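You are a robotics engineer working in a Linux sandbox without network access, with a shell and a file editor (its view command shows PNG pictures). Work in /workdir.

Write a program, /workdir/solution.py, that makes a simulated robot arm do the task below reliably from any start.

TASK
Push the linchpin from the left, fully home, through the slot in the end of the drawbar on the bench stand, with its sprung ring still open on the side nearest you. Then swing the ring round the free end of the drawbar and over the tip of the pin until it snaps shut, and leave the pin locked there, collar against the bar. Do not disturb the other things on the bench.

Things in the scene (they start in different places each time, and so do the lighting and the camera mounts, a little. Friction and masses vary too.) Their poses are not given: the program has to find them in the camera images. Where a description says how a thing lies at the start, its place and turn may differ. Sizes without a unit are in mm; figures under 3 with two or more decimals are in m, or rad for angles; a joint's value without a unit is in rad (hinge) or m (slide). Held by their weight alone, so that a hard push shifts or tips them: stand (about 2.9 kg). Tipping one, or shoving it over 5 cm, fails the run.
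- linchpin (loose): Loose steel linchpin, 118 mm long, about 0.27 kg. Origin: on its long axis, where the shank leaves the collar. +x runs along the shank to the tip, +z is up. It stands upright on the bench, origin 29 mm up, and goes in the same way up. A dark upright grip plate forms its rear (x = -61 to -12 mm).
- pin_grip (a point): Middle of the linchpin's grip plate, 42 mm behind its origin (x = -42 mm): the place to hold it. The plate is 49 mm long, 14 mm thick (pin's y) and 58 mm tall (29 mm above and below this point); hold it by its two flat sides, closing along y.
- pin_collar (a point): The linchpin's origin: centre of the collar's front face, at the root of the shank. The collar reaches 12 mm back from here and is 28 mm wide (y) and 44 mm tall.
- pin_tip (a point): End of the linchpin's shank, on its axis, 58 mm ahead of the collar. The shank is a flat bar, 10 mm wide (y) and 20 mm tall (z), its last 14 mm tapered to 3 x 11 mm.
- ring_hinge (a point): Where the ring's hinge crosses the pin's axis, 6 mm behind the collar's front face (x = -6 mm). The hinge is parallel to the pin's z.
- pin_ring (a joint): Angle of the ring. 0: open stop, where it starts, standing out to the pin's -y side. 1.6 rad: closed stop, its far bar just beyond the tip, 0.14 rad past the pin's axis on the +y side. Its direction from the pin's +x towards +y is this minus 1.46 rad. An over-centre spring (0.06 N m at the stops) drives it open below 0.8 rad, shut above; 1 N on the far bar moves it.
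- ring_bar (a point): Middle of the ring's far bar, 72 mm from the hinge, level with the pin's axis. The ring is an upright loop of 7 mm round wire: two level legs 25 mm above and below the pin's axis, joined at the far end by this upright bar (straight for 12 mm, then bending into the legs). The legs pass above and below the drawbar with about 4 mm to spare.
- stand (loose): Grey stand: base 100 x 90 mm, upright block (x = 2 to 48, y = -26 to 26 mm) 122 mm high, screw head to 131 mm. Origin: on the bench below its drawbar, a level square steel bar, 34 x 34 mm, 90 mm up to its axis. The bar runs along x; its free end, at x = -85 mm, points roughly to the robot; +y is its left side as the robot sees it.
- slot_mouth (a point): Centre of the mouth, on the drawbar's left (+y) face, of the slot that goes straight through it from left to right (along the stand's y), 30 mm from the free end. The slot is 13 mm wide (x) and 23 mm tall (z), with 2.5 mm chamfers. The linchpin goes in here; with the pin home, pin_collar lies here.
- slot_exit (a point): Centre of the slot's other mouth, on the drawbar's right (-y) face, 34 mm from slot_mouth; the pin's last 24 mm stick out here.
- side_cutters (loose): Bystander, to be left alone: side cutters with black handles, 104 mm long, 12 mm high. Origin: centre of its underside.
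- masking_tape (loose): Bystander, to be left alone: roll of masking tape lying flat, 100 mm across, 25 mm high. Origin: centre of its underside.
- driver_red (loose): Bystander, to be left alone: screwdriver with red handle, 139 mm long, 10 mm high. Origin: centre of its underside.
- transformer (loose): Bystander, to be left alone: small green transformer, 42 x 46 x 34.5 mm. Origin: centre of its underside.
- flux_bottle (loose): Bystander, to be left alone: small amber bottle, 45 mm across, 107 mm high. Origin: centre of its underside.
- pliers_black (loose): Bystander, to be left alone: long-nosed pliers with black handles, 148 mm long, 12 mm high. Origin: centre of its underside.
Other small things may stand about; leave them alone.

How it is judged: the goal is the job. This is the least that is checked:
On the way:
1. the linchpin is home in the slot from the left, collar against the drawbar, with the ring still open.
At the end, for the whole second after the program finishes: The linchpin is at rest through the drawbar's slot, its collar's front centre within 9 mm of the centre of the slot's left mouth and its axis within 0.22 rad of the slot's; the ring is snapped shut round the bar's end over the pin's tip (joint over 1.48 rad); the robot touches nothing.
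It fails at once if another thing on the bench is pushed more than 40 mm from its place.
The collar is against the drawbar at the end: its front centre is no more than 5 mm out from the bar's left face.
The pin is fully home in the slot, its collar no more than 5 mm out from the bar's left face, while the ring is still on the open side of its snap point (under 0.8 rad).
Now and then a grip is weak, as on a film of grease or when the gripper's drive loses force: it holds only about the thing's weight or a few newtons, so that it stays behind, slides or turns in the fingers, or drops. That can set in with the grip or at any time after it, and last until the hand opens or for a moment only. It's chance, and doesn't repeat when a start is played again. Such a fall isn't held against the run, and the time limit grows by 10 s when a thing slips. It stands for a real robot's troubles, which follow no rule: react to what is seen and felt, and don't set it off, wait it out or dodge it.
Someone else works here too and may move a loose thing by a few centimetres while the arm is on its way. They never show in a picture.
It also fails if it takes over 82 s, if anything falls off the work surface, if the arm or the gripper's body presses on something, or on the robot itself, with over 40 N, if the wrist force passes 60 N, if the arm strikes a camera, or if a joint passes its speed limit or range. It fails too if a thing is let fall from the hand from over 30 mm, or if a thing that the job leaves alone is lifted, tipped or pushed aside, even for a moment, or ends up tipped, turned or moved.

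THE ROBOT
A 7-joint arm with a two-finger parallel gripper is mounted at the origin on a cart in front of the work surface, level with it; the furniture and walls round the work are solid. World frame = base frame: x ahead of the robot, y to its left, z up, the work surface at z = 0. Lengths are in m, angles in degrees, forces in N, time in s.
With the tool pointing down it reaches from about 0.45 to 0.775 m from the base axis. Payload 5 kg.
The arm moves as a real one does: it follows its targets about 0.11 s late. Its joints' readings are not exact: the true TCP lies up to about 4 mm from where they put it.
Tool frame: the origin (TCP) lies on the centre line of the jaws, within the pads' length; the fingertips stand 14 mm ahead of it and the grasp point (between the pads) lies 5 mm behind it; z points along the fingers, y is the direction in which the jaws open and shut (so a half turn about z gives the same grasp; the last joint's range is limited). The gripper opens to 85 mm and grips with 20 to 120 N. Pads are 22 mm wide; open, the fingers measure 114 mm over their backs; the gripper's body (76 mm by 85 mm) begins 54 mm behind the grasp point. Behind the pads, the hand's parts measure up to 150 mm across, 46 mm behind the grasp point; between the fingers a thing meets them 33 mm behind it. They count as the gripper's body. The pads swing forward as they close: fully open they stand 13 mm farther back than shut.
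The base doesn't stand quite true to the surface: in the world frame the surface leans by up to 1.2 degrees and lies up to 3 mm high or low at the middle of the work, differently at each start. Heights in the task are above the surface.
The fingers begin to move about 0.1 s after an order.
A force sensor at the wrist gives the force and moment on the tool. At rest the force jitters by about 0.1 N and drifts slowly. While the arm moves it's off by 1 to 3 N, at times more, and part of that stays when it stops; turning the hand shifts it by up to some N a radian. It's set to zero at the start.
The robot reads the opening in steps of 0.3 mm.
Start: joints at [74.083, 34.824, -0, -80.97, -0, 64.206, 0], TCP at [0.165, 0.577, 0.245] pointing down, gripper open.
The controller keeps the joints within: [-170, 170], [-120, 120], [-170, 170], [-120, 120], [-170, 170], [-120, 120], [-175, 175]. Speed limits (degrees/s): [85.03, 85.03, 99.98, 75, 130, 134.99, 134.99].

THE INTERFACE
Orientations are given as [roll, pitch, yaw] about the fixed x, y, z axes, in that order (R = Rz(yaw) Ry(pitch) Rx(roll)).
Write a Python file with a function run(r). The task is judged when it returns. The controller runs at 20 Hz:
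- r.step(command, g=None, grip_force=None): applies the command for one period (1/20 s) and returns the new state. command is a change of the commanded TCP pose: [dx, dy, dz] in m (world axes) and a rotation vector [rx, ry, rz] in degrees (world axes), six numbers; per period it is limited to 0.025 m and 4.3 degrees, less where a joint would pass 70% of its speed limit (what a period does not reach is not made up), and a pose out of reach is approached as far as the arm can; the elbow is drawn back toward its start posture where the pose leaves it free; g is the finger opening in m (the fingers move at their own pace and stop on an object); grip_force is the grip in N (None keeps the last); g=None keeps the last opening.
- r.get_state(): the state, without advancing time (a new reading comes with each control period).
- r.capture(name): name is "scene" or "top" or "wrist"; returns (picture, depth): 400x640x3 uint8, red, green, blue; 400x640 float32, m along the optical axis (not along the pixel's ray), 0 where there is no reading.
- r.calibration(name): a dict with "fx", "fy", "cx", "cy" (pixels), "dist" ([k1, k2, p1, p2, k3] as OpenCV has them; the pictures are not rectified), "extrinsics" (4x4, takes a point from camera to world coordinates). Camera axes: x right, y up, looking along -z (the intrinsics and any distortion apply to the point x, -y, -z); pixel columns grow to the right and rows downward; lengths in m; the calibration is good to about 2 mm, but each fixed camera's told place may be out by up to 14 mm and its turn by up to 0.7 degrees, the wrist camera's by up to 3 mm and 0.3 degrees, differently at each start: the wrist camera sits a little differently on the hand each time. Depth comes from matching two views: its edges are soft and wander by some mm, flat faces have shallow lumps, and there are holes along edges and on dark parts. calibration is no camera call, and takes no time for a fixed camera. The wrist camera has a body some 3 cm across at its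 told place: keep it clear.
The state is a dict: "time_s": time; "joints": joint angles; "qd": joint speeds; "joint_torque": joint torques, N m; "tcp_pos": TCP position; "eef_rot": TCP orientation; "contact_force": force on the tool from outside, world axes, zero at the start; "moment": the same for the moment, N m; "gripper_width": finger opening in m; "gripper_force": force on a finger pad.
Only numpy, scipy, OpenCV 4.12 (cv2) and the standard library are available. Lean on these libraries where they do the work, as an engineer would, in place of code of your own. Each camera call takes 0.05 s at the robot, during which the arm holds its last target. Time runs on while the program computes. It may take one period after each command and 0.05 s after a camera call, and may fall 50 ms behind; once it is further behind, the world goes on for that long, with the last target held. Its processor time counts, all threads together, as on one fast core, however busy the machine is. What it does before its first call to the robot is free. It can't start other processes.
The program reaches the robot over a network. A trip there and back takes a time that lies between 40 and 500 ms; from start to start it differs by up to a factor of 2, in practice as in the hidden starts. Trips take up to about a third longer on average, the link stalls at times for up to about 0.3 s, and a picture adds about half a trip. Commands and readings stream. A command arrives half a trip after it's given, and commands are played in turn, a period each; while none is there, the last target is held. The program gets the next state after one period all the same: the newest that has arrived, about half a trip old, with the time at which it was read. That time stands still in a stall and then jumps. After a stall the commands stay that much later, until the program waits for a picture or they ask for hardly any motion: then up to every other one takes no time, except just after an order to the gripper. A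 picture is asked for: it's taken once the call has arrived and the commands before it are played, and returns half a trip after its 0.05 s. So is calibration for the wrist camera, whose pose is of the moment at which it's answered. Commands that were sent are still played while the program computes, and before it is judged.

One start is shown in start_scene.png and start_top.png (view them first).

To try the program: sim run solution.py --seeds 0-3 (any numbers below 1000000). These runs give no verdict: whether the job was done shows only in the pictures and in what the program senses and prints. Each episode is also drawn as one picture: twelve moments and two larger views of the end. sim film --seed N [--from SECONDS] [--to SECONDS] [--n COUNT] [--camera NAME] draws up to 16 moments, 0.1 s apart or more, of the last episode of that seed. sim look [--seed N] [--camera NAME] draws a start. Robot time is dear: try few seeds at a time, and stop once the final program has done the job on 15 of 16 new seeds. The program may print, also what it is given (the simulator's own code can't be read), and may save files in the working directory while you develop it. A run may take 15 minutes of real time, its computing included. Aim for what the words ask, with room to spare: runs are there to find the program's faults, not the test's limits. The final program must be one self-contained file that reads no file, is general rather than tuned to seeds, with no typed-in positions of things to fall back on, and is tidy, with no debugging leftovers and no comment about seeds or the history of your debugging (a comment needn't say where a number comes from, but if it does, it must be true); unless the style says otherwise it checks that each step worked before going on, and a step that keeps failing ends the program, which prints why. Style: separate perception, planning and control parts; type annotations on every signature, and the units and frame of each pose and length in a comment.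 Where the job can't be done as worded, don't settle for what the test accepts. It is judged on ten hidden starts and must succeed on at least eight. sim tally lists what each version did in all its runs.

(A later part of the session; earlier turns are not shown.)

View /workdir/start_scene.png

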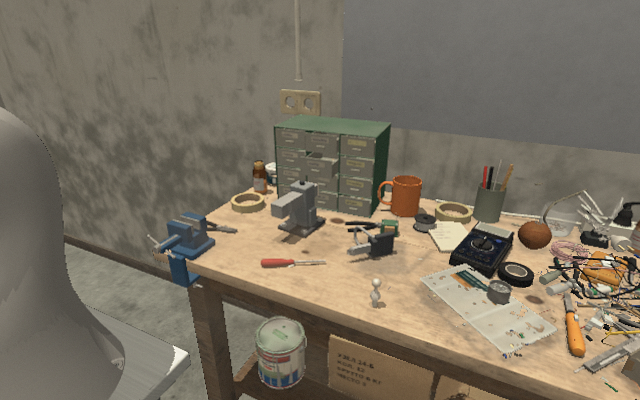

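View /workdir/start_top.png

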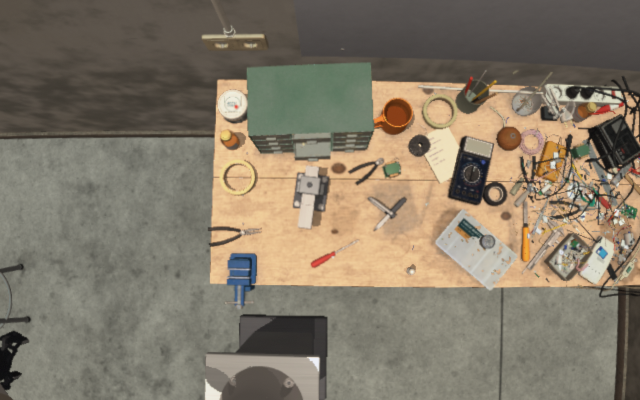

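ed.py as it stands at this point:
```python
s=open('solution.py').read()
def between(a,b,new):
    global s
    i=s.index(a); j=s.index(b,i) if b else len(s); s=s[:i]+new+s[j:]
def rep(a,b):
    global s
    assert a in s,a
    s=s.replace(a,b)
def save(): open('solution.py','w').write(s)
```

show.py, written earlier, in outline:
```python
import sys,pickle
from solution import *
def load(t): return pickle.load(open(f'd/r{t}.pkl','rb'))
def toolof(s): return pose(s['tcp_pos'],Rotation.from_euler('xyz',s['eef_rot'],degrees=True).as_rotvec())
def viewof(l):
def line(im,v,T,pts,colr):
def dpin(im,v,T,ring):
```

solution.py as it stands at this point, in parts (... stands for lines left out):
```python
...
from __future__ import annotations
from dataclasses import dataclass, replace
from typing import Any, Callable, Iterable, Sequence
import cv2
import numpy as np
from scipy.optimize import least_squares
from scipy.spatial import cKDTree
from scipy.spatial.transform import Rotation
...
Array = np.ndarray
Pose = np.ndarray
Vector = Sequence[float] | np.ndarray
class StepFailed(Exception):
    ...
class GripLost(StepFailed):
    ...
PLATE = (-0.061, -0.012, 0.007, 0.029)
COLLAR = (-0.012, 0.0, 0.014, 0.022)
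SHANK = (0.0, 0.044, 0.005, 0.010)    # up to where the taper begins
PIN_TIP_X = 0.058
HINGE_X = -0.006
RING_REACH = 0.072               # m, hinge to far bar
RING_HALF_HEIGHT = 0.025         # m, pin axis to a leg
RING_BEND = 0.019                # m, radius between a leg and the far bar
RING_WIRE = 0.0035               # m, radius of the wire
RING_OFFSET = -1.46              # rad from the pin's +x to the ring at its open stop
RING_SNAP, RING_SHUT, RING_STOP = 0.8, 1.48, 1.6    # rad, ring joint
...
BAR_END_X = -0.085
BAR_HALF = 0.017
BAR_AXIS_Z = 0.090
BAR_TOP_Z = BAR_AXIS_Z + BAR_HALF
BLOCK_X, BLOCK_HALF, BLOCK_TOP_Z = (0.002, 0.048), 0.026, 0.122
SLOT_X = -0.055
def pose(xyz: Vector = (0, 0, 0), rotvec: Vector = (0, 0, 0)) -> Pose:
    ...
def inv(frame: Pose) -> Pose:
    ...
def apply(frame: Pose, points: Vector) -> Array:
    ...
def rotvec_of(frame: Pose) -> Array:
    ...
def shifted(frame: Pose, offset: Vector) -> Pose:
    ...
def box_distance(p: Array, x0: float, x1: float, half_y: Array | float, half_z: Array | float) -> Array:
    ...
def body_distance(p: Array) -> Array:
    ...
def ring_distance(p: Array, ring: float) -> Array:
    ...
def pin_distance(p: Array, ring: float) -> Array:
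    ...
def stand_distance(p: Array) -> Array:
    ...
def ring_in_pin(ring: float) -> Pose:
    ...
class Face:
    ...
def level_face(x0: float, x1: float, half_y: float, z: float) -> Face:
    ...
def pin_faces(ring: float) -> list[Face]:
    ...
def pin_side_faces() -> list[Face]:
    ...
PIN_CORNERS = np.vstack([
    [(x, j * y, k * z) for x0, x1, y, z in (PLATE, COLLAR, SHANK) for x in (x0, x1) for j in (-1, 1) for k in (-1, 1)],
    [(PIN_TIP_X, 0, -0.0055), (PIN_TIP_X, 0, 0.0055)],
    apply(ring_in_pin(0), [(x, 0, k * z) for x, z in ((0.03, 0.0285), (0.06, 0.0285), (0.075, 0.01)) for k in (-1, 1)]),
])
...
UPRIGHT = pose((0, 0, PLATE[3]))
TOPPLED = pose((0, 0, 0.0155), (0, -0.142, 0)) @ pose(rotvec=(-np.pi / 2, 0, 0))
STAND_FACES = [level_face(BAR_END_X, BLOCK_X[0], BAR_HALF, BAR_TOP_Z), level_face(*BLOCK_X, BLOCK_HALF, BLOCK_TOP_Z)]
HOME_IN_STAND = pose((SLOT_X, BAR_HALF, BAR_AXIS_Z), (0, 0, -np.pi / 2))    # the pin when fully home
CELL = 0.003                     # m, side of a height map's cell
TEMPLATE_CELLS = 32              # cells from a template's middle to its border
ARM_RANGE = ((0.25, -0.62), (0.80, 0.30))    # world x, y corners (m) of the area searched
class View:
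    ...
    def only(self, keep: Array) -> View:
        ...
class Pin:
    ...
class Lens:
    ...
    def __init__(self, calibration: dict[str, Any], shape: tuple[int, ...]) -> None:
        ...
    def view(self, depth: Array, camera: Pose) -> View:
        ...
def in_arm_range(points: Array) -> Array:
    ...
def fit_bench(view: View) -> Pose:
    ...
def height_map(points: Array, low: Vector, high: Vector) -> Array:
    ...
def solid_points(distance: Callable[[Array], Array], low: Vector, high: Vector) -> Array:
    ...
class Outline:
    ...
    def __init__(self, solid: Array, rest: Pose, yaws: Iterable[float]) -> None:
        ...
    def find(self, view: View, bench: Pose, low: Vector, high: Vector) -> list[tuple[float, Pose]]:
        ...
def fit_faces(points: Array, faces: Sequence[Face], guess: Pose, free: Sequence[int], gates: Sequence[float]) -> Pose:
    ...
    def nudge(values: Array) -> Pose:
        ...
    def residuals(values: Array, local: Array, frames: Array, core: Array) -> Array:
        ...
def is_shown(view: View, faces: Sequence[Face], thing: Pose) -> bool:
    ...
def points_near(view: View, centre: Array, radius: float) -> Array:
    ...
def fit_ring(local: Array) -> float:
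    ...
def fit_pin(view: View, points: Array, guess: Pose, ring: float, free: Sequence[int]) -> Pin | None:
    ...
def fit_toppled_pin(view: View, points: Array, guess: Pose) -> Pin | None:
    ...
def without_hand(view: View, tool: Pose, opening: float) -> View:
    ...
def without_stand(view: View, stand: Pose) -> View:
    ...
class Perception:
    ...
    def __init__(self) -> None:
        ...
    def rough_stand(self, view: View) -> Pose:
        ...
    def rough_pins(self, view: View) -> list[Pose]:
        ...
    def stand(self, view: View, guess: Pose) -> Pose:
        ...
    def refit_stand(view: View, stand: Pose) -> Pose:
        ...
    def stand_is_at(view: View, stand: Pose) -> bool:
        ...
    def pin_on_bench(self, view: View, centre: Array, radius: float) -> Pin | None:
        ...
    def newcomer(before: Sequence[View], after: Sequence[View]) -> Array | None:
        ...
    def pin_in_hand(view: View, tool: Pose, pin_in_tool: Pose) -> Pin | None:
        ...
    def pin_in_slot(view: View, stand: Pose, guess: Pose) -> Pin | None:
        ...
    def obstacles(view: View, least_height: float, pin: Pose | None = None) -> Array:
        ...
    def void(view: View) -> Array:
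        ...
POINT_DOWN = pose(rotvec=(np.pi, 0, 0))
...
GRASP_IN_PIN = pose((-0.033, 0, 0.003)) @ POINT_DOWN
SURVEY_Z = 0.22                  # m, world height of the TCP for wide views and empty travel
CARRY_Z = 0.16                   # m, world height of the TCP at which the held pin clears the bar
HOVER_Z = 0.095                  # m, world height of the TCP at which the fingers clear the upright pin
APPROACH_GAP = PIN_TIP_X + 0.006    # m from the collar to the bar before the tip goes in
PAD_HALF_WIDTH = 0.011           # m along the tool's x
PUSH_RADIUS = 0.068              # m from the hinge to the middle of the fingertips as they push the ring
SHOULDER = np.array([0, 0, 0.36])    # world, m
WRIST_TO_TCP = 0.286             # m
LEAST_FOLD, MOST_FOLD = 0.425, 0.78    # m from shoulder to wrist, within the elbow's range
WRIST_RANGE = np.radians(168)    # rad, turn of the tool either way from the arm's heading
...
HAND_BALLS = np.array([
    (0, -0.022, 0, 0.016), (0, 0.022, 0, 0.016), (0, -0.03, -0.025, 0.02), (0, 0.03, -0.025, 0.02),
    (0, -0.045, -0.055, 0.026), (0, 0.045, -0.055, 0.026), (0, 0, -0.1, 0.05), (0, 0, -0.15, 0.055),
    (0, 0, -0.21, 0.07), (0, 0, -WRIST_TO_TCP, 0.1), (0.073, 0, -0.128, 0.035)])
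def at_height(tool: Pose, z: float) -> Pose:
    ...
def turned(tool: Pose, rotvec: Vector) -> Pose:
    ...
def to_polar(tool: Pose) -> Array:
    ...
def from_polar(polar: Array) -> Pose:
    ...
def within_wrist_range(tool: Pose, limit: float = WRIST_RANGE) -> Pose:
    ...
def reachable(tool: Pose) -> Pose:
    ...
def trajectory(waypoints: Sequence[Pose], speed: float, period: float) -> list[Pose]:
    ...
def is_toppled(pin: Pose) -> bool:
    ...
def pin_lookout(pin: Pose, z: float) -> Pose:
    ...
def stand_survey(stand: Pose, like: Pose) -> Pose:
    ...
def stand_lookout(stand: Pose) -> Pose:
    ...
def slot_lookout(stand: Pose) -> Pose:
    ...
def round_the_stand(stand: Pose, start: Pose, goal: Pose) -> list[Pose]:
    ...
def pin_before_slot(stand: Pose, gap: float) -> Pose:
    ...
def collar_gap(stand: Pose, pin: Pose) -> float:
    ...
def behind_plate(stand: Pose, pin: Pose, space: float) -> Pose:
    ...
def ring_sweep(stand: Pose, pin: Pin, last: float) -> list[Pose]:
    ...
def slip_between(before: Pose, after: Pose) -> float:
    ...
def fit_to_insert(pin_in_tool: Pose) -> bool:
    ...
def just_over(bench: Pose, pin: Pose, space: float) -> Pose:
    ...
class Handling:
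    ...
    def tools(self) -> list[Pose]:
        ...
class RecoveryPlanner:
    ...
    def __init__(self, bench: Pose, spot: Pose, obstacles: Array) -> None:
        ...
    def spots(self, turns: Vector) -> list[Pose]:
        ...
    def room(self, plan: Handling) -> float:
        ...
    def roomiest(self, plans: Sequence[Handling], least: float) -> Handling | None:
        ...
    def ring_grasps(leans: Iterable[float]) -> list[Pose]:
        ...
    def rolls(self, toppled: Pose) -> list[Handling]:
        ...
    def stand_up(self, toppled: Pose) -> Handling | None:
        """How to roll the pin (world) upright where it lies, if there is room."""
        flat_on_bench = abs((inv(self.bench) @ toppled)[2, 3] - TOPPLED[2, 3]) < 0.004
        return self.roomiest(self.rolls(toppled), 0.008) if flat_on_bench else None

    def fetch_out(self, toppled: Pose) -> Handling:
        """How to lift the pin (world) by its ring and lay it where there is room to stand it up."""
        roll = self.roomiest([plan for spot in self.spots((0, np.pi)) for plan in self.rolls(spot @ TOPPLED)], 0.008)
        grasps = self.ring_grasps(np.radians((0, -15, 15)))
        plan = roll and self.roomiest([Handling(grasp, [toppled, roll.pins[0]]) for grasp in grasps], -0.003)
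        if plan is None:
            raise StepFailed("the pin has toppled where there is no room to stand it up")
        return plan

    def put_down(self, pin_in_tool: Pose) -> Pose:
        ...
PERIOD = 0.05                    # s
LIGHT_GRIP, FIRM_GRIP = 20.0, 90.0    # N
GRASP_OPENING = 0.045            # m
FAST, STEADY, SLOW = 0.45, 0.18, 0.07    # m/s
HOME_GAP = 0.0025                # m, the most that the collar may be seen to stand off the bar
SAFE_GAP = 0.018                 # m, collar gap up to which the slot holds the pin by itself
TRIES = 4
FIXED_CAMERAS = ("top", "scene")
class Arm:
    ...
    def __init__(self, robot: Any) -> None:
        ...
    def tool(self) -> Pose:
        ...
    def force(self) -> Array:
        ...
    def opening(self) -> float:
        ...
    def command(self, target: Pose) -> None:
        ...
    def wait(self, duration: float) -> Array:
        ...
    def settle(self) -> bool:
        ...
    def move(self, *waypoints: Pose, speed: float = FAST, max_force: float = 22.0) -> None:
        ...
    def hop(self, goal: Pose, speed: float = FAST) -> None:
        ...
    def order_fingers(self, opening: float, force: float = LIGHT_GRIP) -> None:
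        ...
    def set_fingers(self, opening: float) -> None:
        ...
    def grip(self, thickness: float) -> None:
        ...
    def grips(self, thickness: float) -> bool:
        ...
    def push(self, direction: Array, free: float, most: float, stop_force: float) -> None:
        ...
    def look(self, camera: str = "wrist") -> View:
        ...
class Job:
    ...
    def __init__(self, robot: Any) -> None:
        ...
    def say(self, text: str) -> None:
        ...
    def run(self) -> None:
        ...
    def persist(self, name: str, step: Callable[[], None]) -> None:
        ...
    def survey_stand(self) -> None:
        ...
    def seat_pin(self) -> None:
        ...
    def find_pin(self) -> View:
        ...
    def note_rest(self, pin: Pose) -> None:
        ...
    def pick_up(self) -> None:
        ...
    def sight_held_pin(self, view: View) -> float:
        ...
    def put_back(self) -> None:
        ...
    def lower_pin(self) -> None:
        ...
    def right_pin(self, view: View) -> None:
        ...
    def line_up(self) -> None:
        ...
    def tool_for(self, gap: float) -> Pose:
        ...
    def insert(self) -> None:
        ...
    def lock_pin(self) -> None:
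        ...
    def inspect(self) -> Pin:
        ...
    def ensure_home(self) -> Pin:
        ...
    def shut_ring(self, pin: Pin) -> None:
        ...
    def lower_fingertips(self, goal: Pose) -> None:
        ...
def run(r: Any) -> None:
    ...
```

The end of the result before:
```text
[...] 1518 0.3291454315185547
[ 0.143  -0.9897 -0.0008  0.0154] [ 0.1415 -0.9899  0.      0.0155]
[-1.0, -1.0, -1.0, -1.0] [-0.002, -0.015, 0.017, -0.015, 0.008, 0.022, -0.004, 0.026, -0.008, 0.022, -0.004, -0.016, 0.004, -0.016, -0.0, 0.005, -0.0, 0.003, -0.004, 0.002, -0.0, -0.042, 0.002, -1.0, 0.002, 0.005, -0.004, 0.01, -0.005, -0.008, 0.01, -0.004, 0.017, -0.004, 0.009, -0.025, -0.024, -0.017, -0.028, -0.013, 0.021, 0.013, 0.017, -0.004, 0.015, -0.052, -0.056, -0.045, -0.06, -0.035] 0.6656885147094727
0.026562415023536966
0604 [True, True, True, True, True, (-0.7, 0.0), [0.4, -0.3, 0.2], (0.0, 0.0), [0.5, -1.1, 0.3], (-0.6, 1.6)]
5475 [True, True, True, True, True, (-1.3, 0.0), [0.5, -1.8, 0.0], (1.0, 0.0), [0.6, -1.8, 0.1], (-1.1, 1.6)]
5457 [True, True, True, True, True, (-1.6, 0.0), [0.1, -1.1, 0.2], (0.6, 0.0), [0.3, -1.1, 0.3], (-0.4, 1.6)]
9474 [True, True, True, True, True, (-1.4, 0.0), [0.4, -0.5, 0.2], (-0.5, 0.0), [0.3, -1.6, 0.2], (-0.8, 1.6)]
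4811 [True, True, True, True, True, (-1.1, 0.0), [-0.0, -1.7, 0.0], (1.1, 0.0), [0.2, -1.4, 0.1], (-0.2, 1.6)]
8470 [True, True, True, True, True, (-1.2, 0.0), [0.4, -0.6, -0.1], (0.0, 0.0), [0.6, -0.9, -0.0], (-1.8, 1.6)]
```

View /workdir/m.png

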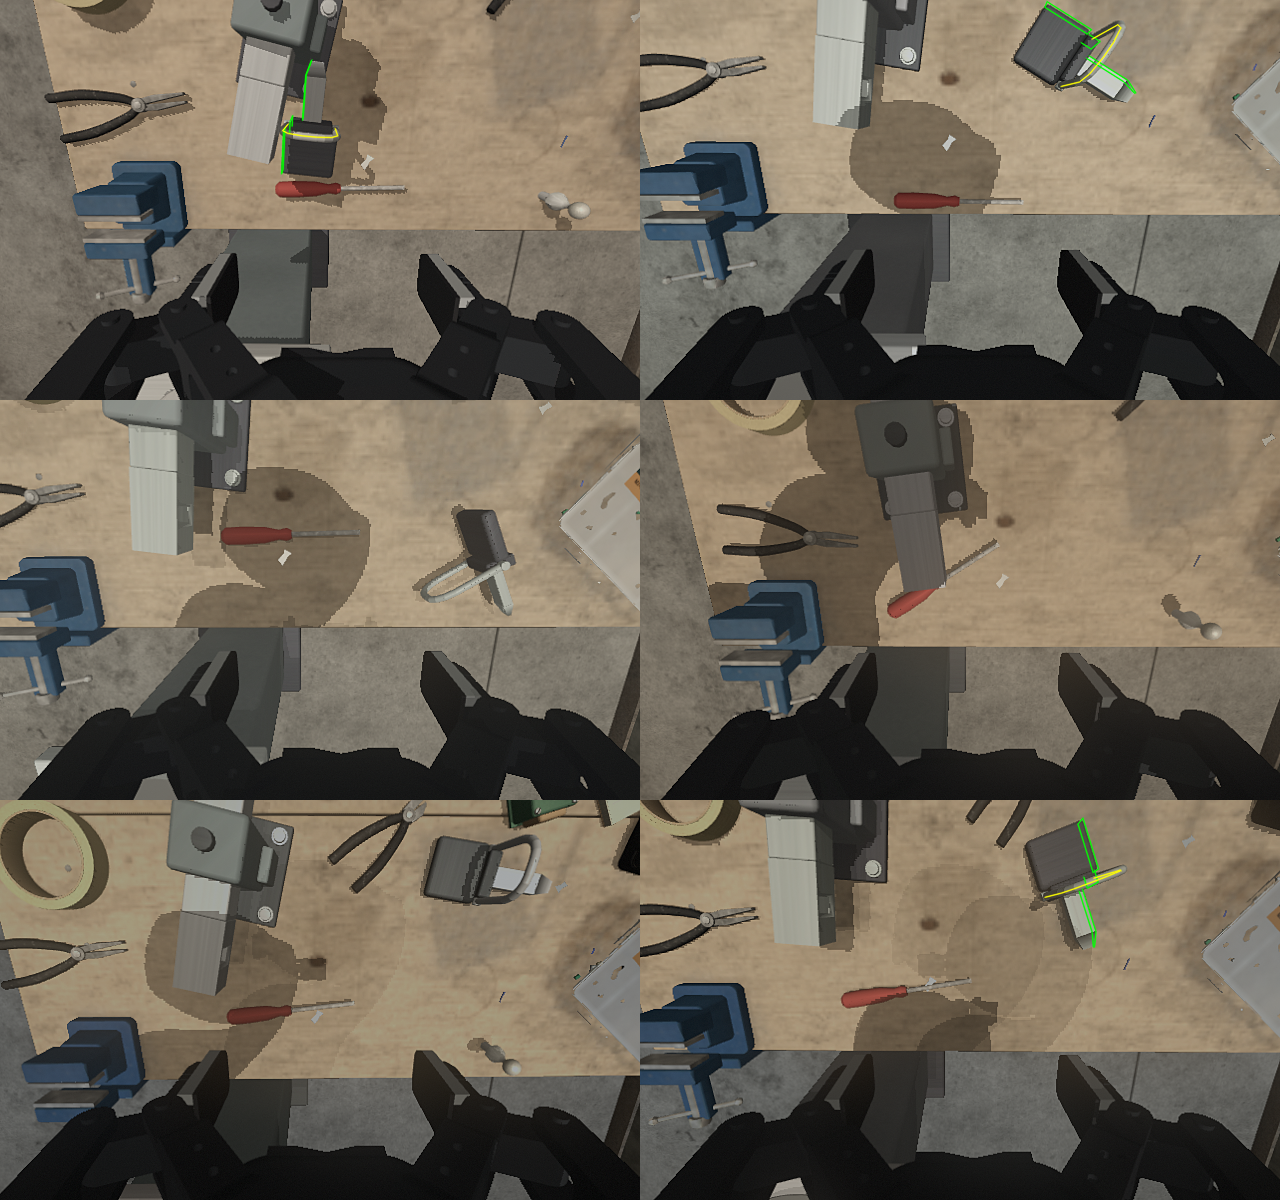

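```bash
cd /workdir; python3 - <<'E'
from ed import *
rep("self.roomiest(self.rolls(toppled), 0.008)","self.roomiest(self.rolls(toppled), 0.002)")
rep("self.rolls(spot @ TOPPLED)], 0.008)","self.rolls(spot @ TOPPLED)], 0.002)")
save()
E
cat > inj.py <<'E'

_step=Rec.step
def step(s,c,g=None,f=None):
    if f==FIRM_GRIP and not hasattr(s,'n'): s.n=0
    elif hasattr(s,'n'):
        s.n+=1
        if g is not None: s.n=10**6
        if s.n==AT: g,f=G,20.
        if s.n==AT+DUR: g,f=0.,FIRM_GRIP
    return _step(s,c,g,f)
Rec.step=step
E
cat > go.sh <<'E'
# seed at dur g
(cat solution.py wrap.py; [ -n "$2" ] && { cat inj.py; echo "AT,DUR,G=$2,$3,$4"; }) > dev.py; sim run dev.py --seeds $1
E
bash go.sh 0-1; bash go.sh 12 55 999 .0148; bash go.sh 13 1 999 .0148; bash go.sh 16 60 2 .0138
```

```text
seed 0: ran (38.52 s, 1.45 s of it while the program computed)
  peaks (forces smoothed over 0.04 s; joint_speed as a share of its limit): {'wrist_N': 5.94, 'joint_speed': 0.53}
  printed:
     12.5 s  pin in hand
     26.4 s  pin in the slot, collar -1.8 mm off the bar
     29.0 s  collar 1.9 mm off the bar, ring at 0.00 rad
     37.0 s  collar 0.5 mm off the bar, ring at 1.60 rad
     37.0 s  done: the pin is home and its ring is shut
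    log 2212
seed 1: ran (33.37 s, 1.29 s of it while the program computed)
  peaks (forces smoothed over 0.04 s; joint_speed as a share of its limit): {'wrist_N': 5.98, 'joint_speed': 0.52}
  printed:
     11.0 s  pin in hand
     22.6 s  pin in the slot, collar -1.6 mm off the bar
     24.4 s  collar -0.2 mm off the bar, ring at 0.00 rad
     31.8 s  collar -1.8 mm off the bar, ring at 1.60 rad
     31.8 s  done: the pin is home and its ring is shut
    log 6287
seed 0 drawn, picture: /workdir/pics/film_19_0.png
seed 1 drawn, picture: /workdir/pics/film_19_1.png
2 run
seed 12: stopped at 82.00 s: out of time (82.0 s, 2.32 s of it while the program computed)
  peaks (forces smoothed over 0.04 s; joint_speed as a share of its limit): {'wrist_N': 5.93, 'joint_speed': 0.49}
  printed:
     13.2 s  pin in hand
     45.2 s  putting the pin in: the pin is not to be seen in the hand with its ring open
     47.1 s  moving the toppled pin into the open
     63.3 s  standing the toppled pin up
    log 6366
seed 12 drawn, picture: /workdir/pics/film_20_12.png
1 run
seed 13: ran (47.12 s, 2.34 s of it while the program computed)
  peaks (forces smoothed over 0.04 s; joint_speed as a share of its limit): {'wrist_N': 5.17, 'joint_speed': 0.49}; upsets: ['linchpin was moved 32 mm at 4.8 s']
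  printed:
     14.9 s  putting the pin in: the pin slipped as it was lifted
     23.3 s  pin in hand
     35.9 s  pin in the slot, collar -1.1 mm off the bar
     37.9 s  collar 0.2 mm off the bar, ring at 0.00 rad
     45.6 s  collar -3.1 mm off the bar, ring at 1.60 rad
     45.6 s  done: the pin is home and its ring is shut
    log 7536
seed 13 drawn, picture: /workdir/pics/film_21_13.png
1 run
seed 16: ran (34.74 s, 1.6 s of it while the program computed)
  peaks (forces smoothed over 0.04 s; joint_speed as a share of its limit): {'wrist_N': 4.81, 'joint_speed': 0.49}; upsets: ['linchpin was moved 20 mm at 4.7 s']
  printed:
     12.5 s  pin in hand
     24.2 s  pin in the slot, collar -1.0 mm off the bar
     26.0 s  collar -0.7 mm off the bar, ring at 0.00 rad
     33.3 s  collar -1.1 mm off the bar, ring at 1.60 rad
     33.3 s  done: the pin is home and its ring is shut
    log 1518
seed 16 drawn, picture: /workdir/pics/film_22_16.png
1 run
```

```bash
cd /workdir; cat > tl.py <<'E'
from show import *
log,tr,calls=load(sys.argv[1]); last=-9
for s in tr:
    if float(sys.argv[2])<s['time_s']<float(sys.argv[3]) and s['time_s']>last+float(sys.argv[4]): last=s['time_s']; print(round(s['time_s'],2),(s['tcp_pos']*1e3).round(0),s['joints'].round(),s['contact_force'].round(1),round(s['gripper_force'],1),round(s['gripper_width']*1e3,1))
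E
python3 tl.py 6366 12 82 .95; python3 show.py 6366:5,6,7,8,9,10,11,12
```

View /workdir/m.png

View /workdir/pics/film_20_12.png

```text
12.09 [ 438. -370.   37.] [-36.  49.  -5. -92.   7.  38. 116.] [ 0.3 -0.6  3.5] 87.6 12.9
13.32 [ 438. -370.   52.] [-37.  48.  -4. -92.   5.  39. 117.] [ 0.7  0.  -2.9] 87.5 12.9
14.32 [ 441. -361.  156.] [-37.  37.  -3. -92.   3.  50. 118.] [-0.4 -2.5 -0.8] 87.5 12.9
15.32 [ 442. -191.  159.] [ -27.   28.    5. -108.   -3.   43.  108.] [ 2.2  0.3 -0.2] 0.0 14.9
16.32 [437. -53. 159.] [ -16.   24.   11. -115.   -8.   41.  100.] [1.  0.5 0.2] 0.0 14.9
17.28 [437. -53. 161.] [ -16.   24.   11. -114.   -8.   41.  100.] [ 1.   0.4 -1.3] 0.0 14.9
18.25 [ 421. -149.  219.] [ -20.   18.    1. -111.   -1.   50.  113.] [ 0.1 -0.4  0.8] 0.0 14.9
19.25 [ 479. -292.  220.] [-26.  31.  -7. -91.   4.  57. 133.] [ 0.6 -1.4 -0. ] 0.0 14.9
20.21 [ 479. -295.  220.] [-27.  31.  -6. -91.   4.  57. 134.] [ 0.8 -0.2  0.4] 0.0 14.9
21.22 [ 479. -295.  201.] [-29.  33.  -4. -92.   3.  54. 135.] [ 0.5 -0.2  0.3] 0.0 14.9
22.18 [ 479. -295.  182.] [-29.  34.  -3. -93.   2.  52. 135.] [ 0.6 -0.2  0.4] 0.0 14.9
23.17 [ 479. -295.  162.] [-30.  36.  -2. -93.   1.  50. 136.] [ 0.4 -0.3  0.2] 0.0 14.9
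24.12 [ 479. -295.  143.] [-31.  38.  -1. -94.   1.  48. 136.] [ 0.4 -0.3  0.2] 0.0 14.9
25.12 [ 479. -295.  123.] [-31.  39.  -1. -94.   1.  45. 136.] [ 0.6 -0.2  0.1] 0.0 14.9
26.12 [ 479. -295.  108.] [-31.  41.  -1. -94.   0.  44. 136.] [ 0.8 -0.2  0. ] 0.0 14.9
27.11 [ 479. -295.  104.] [-31.  41.  -1. -94.   0.  43. 136.] [ 0.7 -0.   0.1] 0.0 14.9
28.07 [ 479. -295.  100.] [-31.  42.  -0. -94.   0.  43. 136.] [ 0.6 -0.2  0. ] 0.0 14.9
29.07 [ 479. -295.   96.] [-31.  42.  -0. -94.   0.  42. 137.] [ 0.8 -0.2  0.2] 0.0 14.9
30.06 [ 479. -295.   93.] [-31.  42.  -0. -94.   0.  42. 137.] [ 0.8 -0.1  0.1] 0.0 14.9
31.07 [ 479. -295.   89.] [-31.  43.  -0. -94.  -0.  42. 137.] [ 0.6 -0.3  0.1] 0.0 14.9
32.07 [ 479. -295.   85.] [-31.  43.  -0. -94.  -0.  41. 137.] [ 0.6 -0.2  0.3] 0.0 14.9
33.07 [ 479. -295.   81.] [-31.  44.  -0. -95.  -0.  41. 137.] [ 0.6 -0.3  0.2] 0.0 14.9
34.07 [ 479. -295.   77.] [-31.  44.  -0. -95.  -0.  40. 137.] [ 0.9 -0.2 -0.1] 0.0 14.9
35.06 [ 479. -295.   73.] [-31.  44.  -0. -95.  -0.  40. 137.] [ 0.7 -0.1  0.2] 0.0 14.9
36.02 [ 479. -295.   69.] [-31.  45.  -0. -95.  -0.  40. 137.] [ 0.8 -0.2  0.2] 0.0 14.9
37.01 [ 479. -295.   65.] [-31.  45.  -0. -95.  -0.  39. 137.] [ 0.6 -0.2  0.2] 0.0 14.9
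37.97 [ 479. -295.   62.] [-31.  46.  -0. -94.  -0.  39. 137.] [ 0.7 -0.2  0.2] 0.0 14.9
38.98 [ 479. -295.   57.] [-31.  46.  -0. -94.  -0.  38. 137.] [ 0.7 -0.4  0.3] 0.0 14.9
39.97 [ 479. -295.   54.] [-31.  46.  -0. -94.  -0.  38. 137.] [ 0.6 -0.1  0.1] 0.0 14.9
40.96 [ 479. -295.   50.] [-31.  47.  -0. -94.  -0.  38. 137.] [ 0.7 -0.2  0.2] 0.0 14.9
41.92 [ 479. -295.   46.] [-31.  47.  -0. -94.  -0.  37. 137.] [ 0.8 -0.2  0.2] 0.0 14.9
42.92 [ 479. -295.   42.] [-31.  48.  -0. -94.  -0.  37. 137.] [ 0.1 -1.   1. ] 0.4 14.9
43.89 [ 479. -295.   38.] [-31.  48.  -0. -94.  -0.  36. 137.] [ 0.5 -0.9  0.7] 0.3 14.9
44.85 [ 479. -295.   37.] [-31.  48.  -0. -94.  -0.  36. 137.] [ 0.4 -0.8  0.7] 0.3 18.1
45.82 [ 479. -295.   72.] [-31.  45.  -0. -95.  -0.  40. 137.] [ 1.2 -0.3 -0.7] 0.0 45.1
47.86 [ 478. -295.  190.] [-32.  34.   0. -91.  -0.  55. 136.] [ 0.6 -0.2  0.1] 0.0 45.1
48.87 [ 488. -277.  190.] [-36.  34.   9. -92.  -7.  54. 100.] [1.  0.6 0.3] 0.0 45.1
49.85 [ 502. -247.  190.] [-39.  35.  19. -93. -16.  54.  42.] [ 0.8  0.8 -0.4] 0.0 45.1
50.81 [ 505. -239.  123.] [-35.  40.  15. -95. -16.  46.  25.] [0.5 0.6 0.1] 0.0 45.1
51.81 [ 505. -240.   88.] [-31.  43.   9. -95. -13.  42.  22.] [0.4 0.6 0.1] 0.0 45.1
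52.81 [ 505. -240.   88.] [-29.  43.   6. -95. -10.  42.  20.] [0.7 0.7 0.8] 22.6 6.0
53.81 [ 505. -240.   94.] [-27.  42.   4. -95.  -7.  42.  18.] [ 0.4  0.4 -3.2] 88.0 3.7
54.81 [ 505. -240.  159.] [-27.  36.   3. -94.  -5.  49.  16.] [ 0.3  0.1 -2.1] 88.0 3.7
55.8 [ 501. -252.  218.] [-26.  31.   1. -91.  -3.  56.  19.] [ 0.6  1.8 -2.1] 88.0 3.7
56.81 [ 433. -379.  220.] [-31.  34. -14. -87.   9.  60.  68.] [ 0.8 -1.2 -2.7] 88.0 3.7
57.81 [ 408. -412.  212.] [-36.  36. -13. -86.   9.  60.  84.] [ 1.  -0.1 -1.7] 88.0 3.7
58.81 [ 408. -412.  113.] [-40.  43.  -8. -89.   7.  49.  85.] [ 0.4  0.1 -3. ] 88.0 3.7
59.8 [ 408. -412.   92.] [-42.  45.  -5. -89.   5.  47.  86.] [ 0.7 -0.   0.2] 0.0 44.8
60.77 [ 408. -413.  127.] [-43.  42.  -4. -89.   4.  50.  87.] [0.8 0.1 0.1] 0.0 45.1
61.76 [ 412. -417.  190.] [-40.  37.  -7. -86.   5.  58. 106.] [ 0.9 -0.3 -0.3] 0.0 45.1
62.81 [ 426. -431.  190.] [-35.  40. -16. -82.  12.  59. 160.] [ 0.3 -0.3  0. ] 0.0 45.1
63.8 [ 426. -431.  190.] [-36.  40. -14. -82.  11.  59. 161.] [ 0.4 -0.3  0.1] 0.0 45.1
64.76 [ 410. -432.  190.] [-59.  41.   5. -82.  18.  62. 118.] [ 0.6 -0.4 -0.1] 0.0 45.1
65.74 [ 391. -432.  190.] [-80.  50.  22. -80.  26.  70.  69.] [ 1.1 -0.1  0.2] 0.0 45.1
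66.71 [ 387. -432.  112.] [-83.  60.  24. -79.  27.  67.  53.] [0.8 0.1 0.2] 0.0 45.1
67.71 [ 406. -414.   89.] [-81.  62.  24. -80.  28.  64.  52.] [0.8 0.1 0.3] 0.0 45.1
68.71 [ 406. -414.   89.] [-81.  62.  23. -80.  29.  64.  52.] [ 1.  -0.1  0.7] 22.6 6.0
69.71 [ 408. -411.   95.] [-79.  59.  22. -82.  28.  62.  53.] [ 0.9 -0.4 -2.9] 88.5 4.0
70.8 [ 424. -391.   96.] [-60.  46.  11. -90.  16.  47.  70.] [ 1.2 -0.4 -2.9] 88.4 4.0
71.76 [ 434. -378.   82.] [-37.  45.  -4. -92.   0.  42.  92.] [ 0.4  0.1 -2.4] 88.3 4.0
72.76 [ 439. -370.   56.] [-13.  54. -20. -89. -16.  46. 116.] [ 0.5  1.1 -1.6] 88.3 4.0
73.76 [ 438. -370.   37.] [ -6.  62. -24. -85. -22.  51. 125.] [ 0.6 -0.2 -2.7] 88.4 4.0
74.76 [ 445. -361.   50.] [ -6.  60. -23. -85. -23.  53. 126.] [0.5 0.5 0.1] 0.0 45.1
75.75 [ 452. -352.   97.] [ -6.  55. -22. -85. -24.  57. 125.] [ 1.2 -0.1 -0.3] 0.0 45.1
76.71 [ 444. -375.  190.] [-12.  43. -23. -85. -16.  61. 131.] [ 0.2  0.8 -0. ] 0.0 45.1
77.7 [ 419. -431.  190.] [-31.  40. -19. -83.   8.  58. 154.] [ 1.5 -0.7 -0.3] 0.0 45.1
78.93 [ 413. -442.  190.] [-37.  40. -15. -83.  11.  59. 160.] [ 0.1 -0.3 -0. ] 0.0 45.1
79.89 [ 409. -446.   99.] [-40.  47. -11. -85.  11.  49. 161.] [ 0.2 -0.8 -1.4] 0.0 45.1
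80.9 [ 409. -446.   95.] [-41.  47. -10. -85.  10.  49. 161.] [ 0.3 -0.5  0.4] 0.0 45.1
81.9 [ 410. -445.   39.] [-42.  52.  -7. -86.   9.  42. 162.] [-0.2  0.2 -0. ] 0.0 45.1
6366 5 11.9 pin_in_hand 0.11 0.06
6366 6 13.2 pin_in_hand 0.08 0.0
6366 7 16.7 pin_in_hand 0.21 None
6366 8 19.8 pin_in_hand 0.08 None
6366 9 47.1 pin_on_bench 0.26 0
6366 9 47.1 obstacles 0.02 [[ 0.3813 -0.5731  0.0429]
 [ 0.3804 -0.5704  0.0416]
 [ 0.3815 -0.5733  0.041 ]
 ...
 [ 0.77   -0.3792  0.0274]
 [ 0.7086 -0.0444  0.0201]
 [ 0.7087 -0.037   0.0188]]
6366 10 63.3 pin_on_bench 0.23 0
6366 10 63.3 obstacles 0.02 [[ 0.3594 -0.2396  0.0138]
 [ 0.3617 -0.2358  0.0134]
 [ 0.36   -0.2395  0.013 ]
 ...
 [ 0.7422 -0.4112  0.0392]
 [ 0.7397 -0.4157  0.0401]
 [ 0.7423 -0.4108  0.0406]]
6366 11 78.7 pin_on_bench 0.27 0.04
6366 12 80.4 pin_on_bench 0.23 0.0
```

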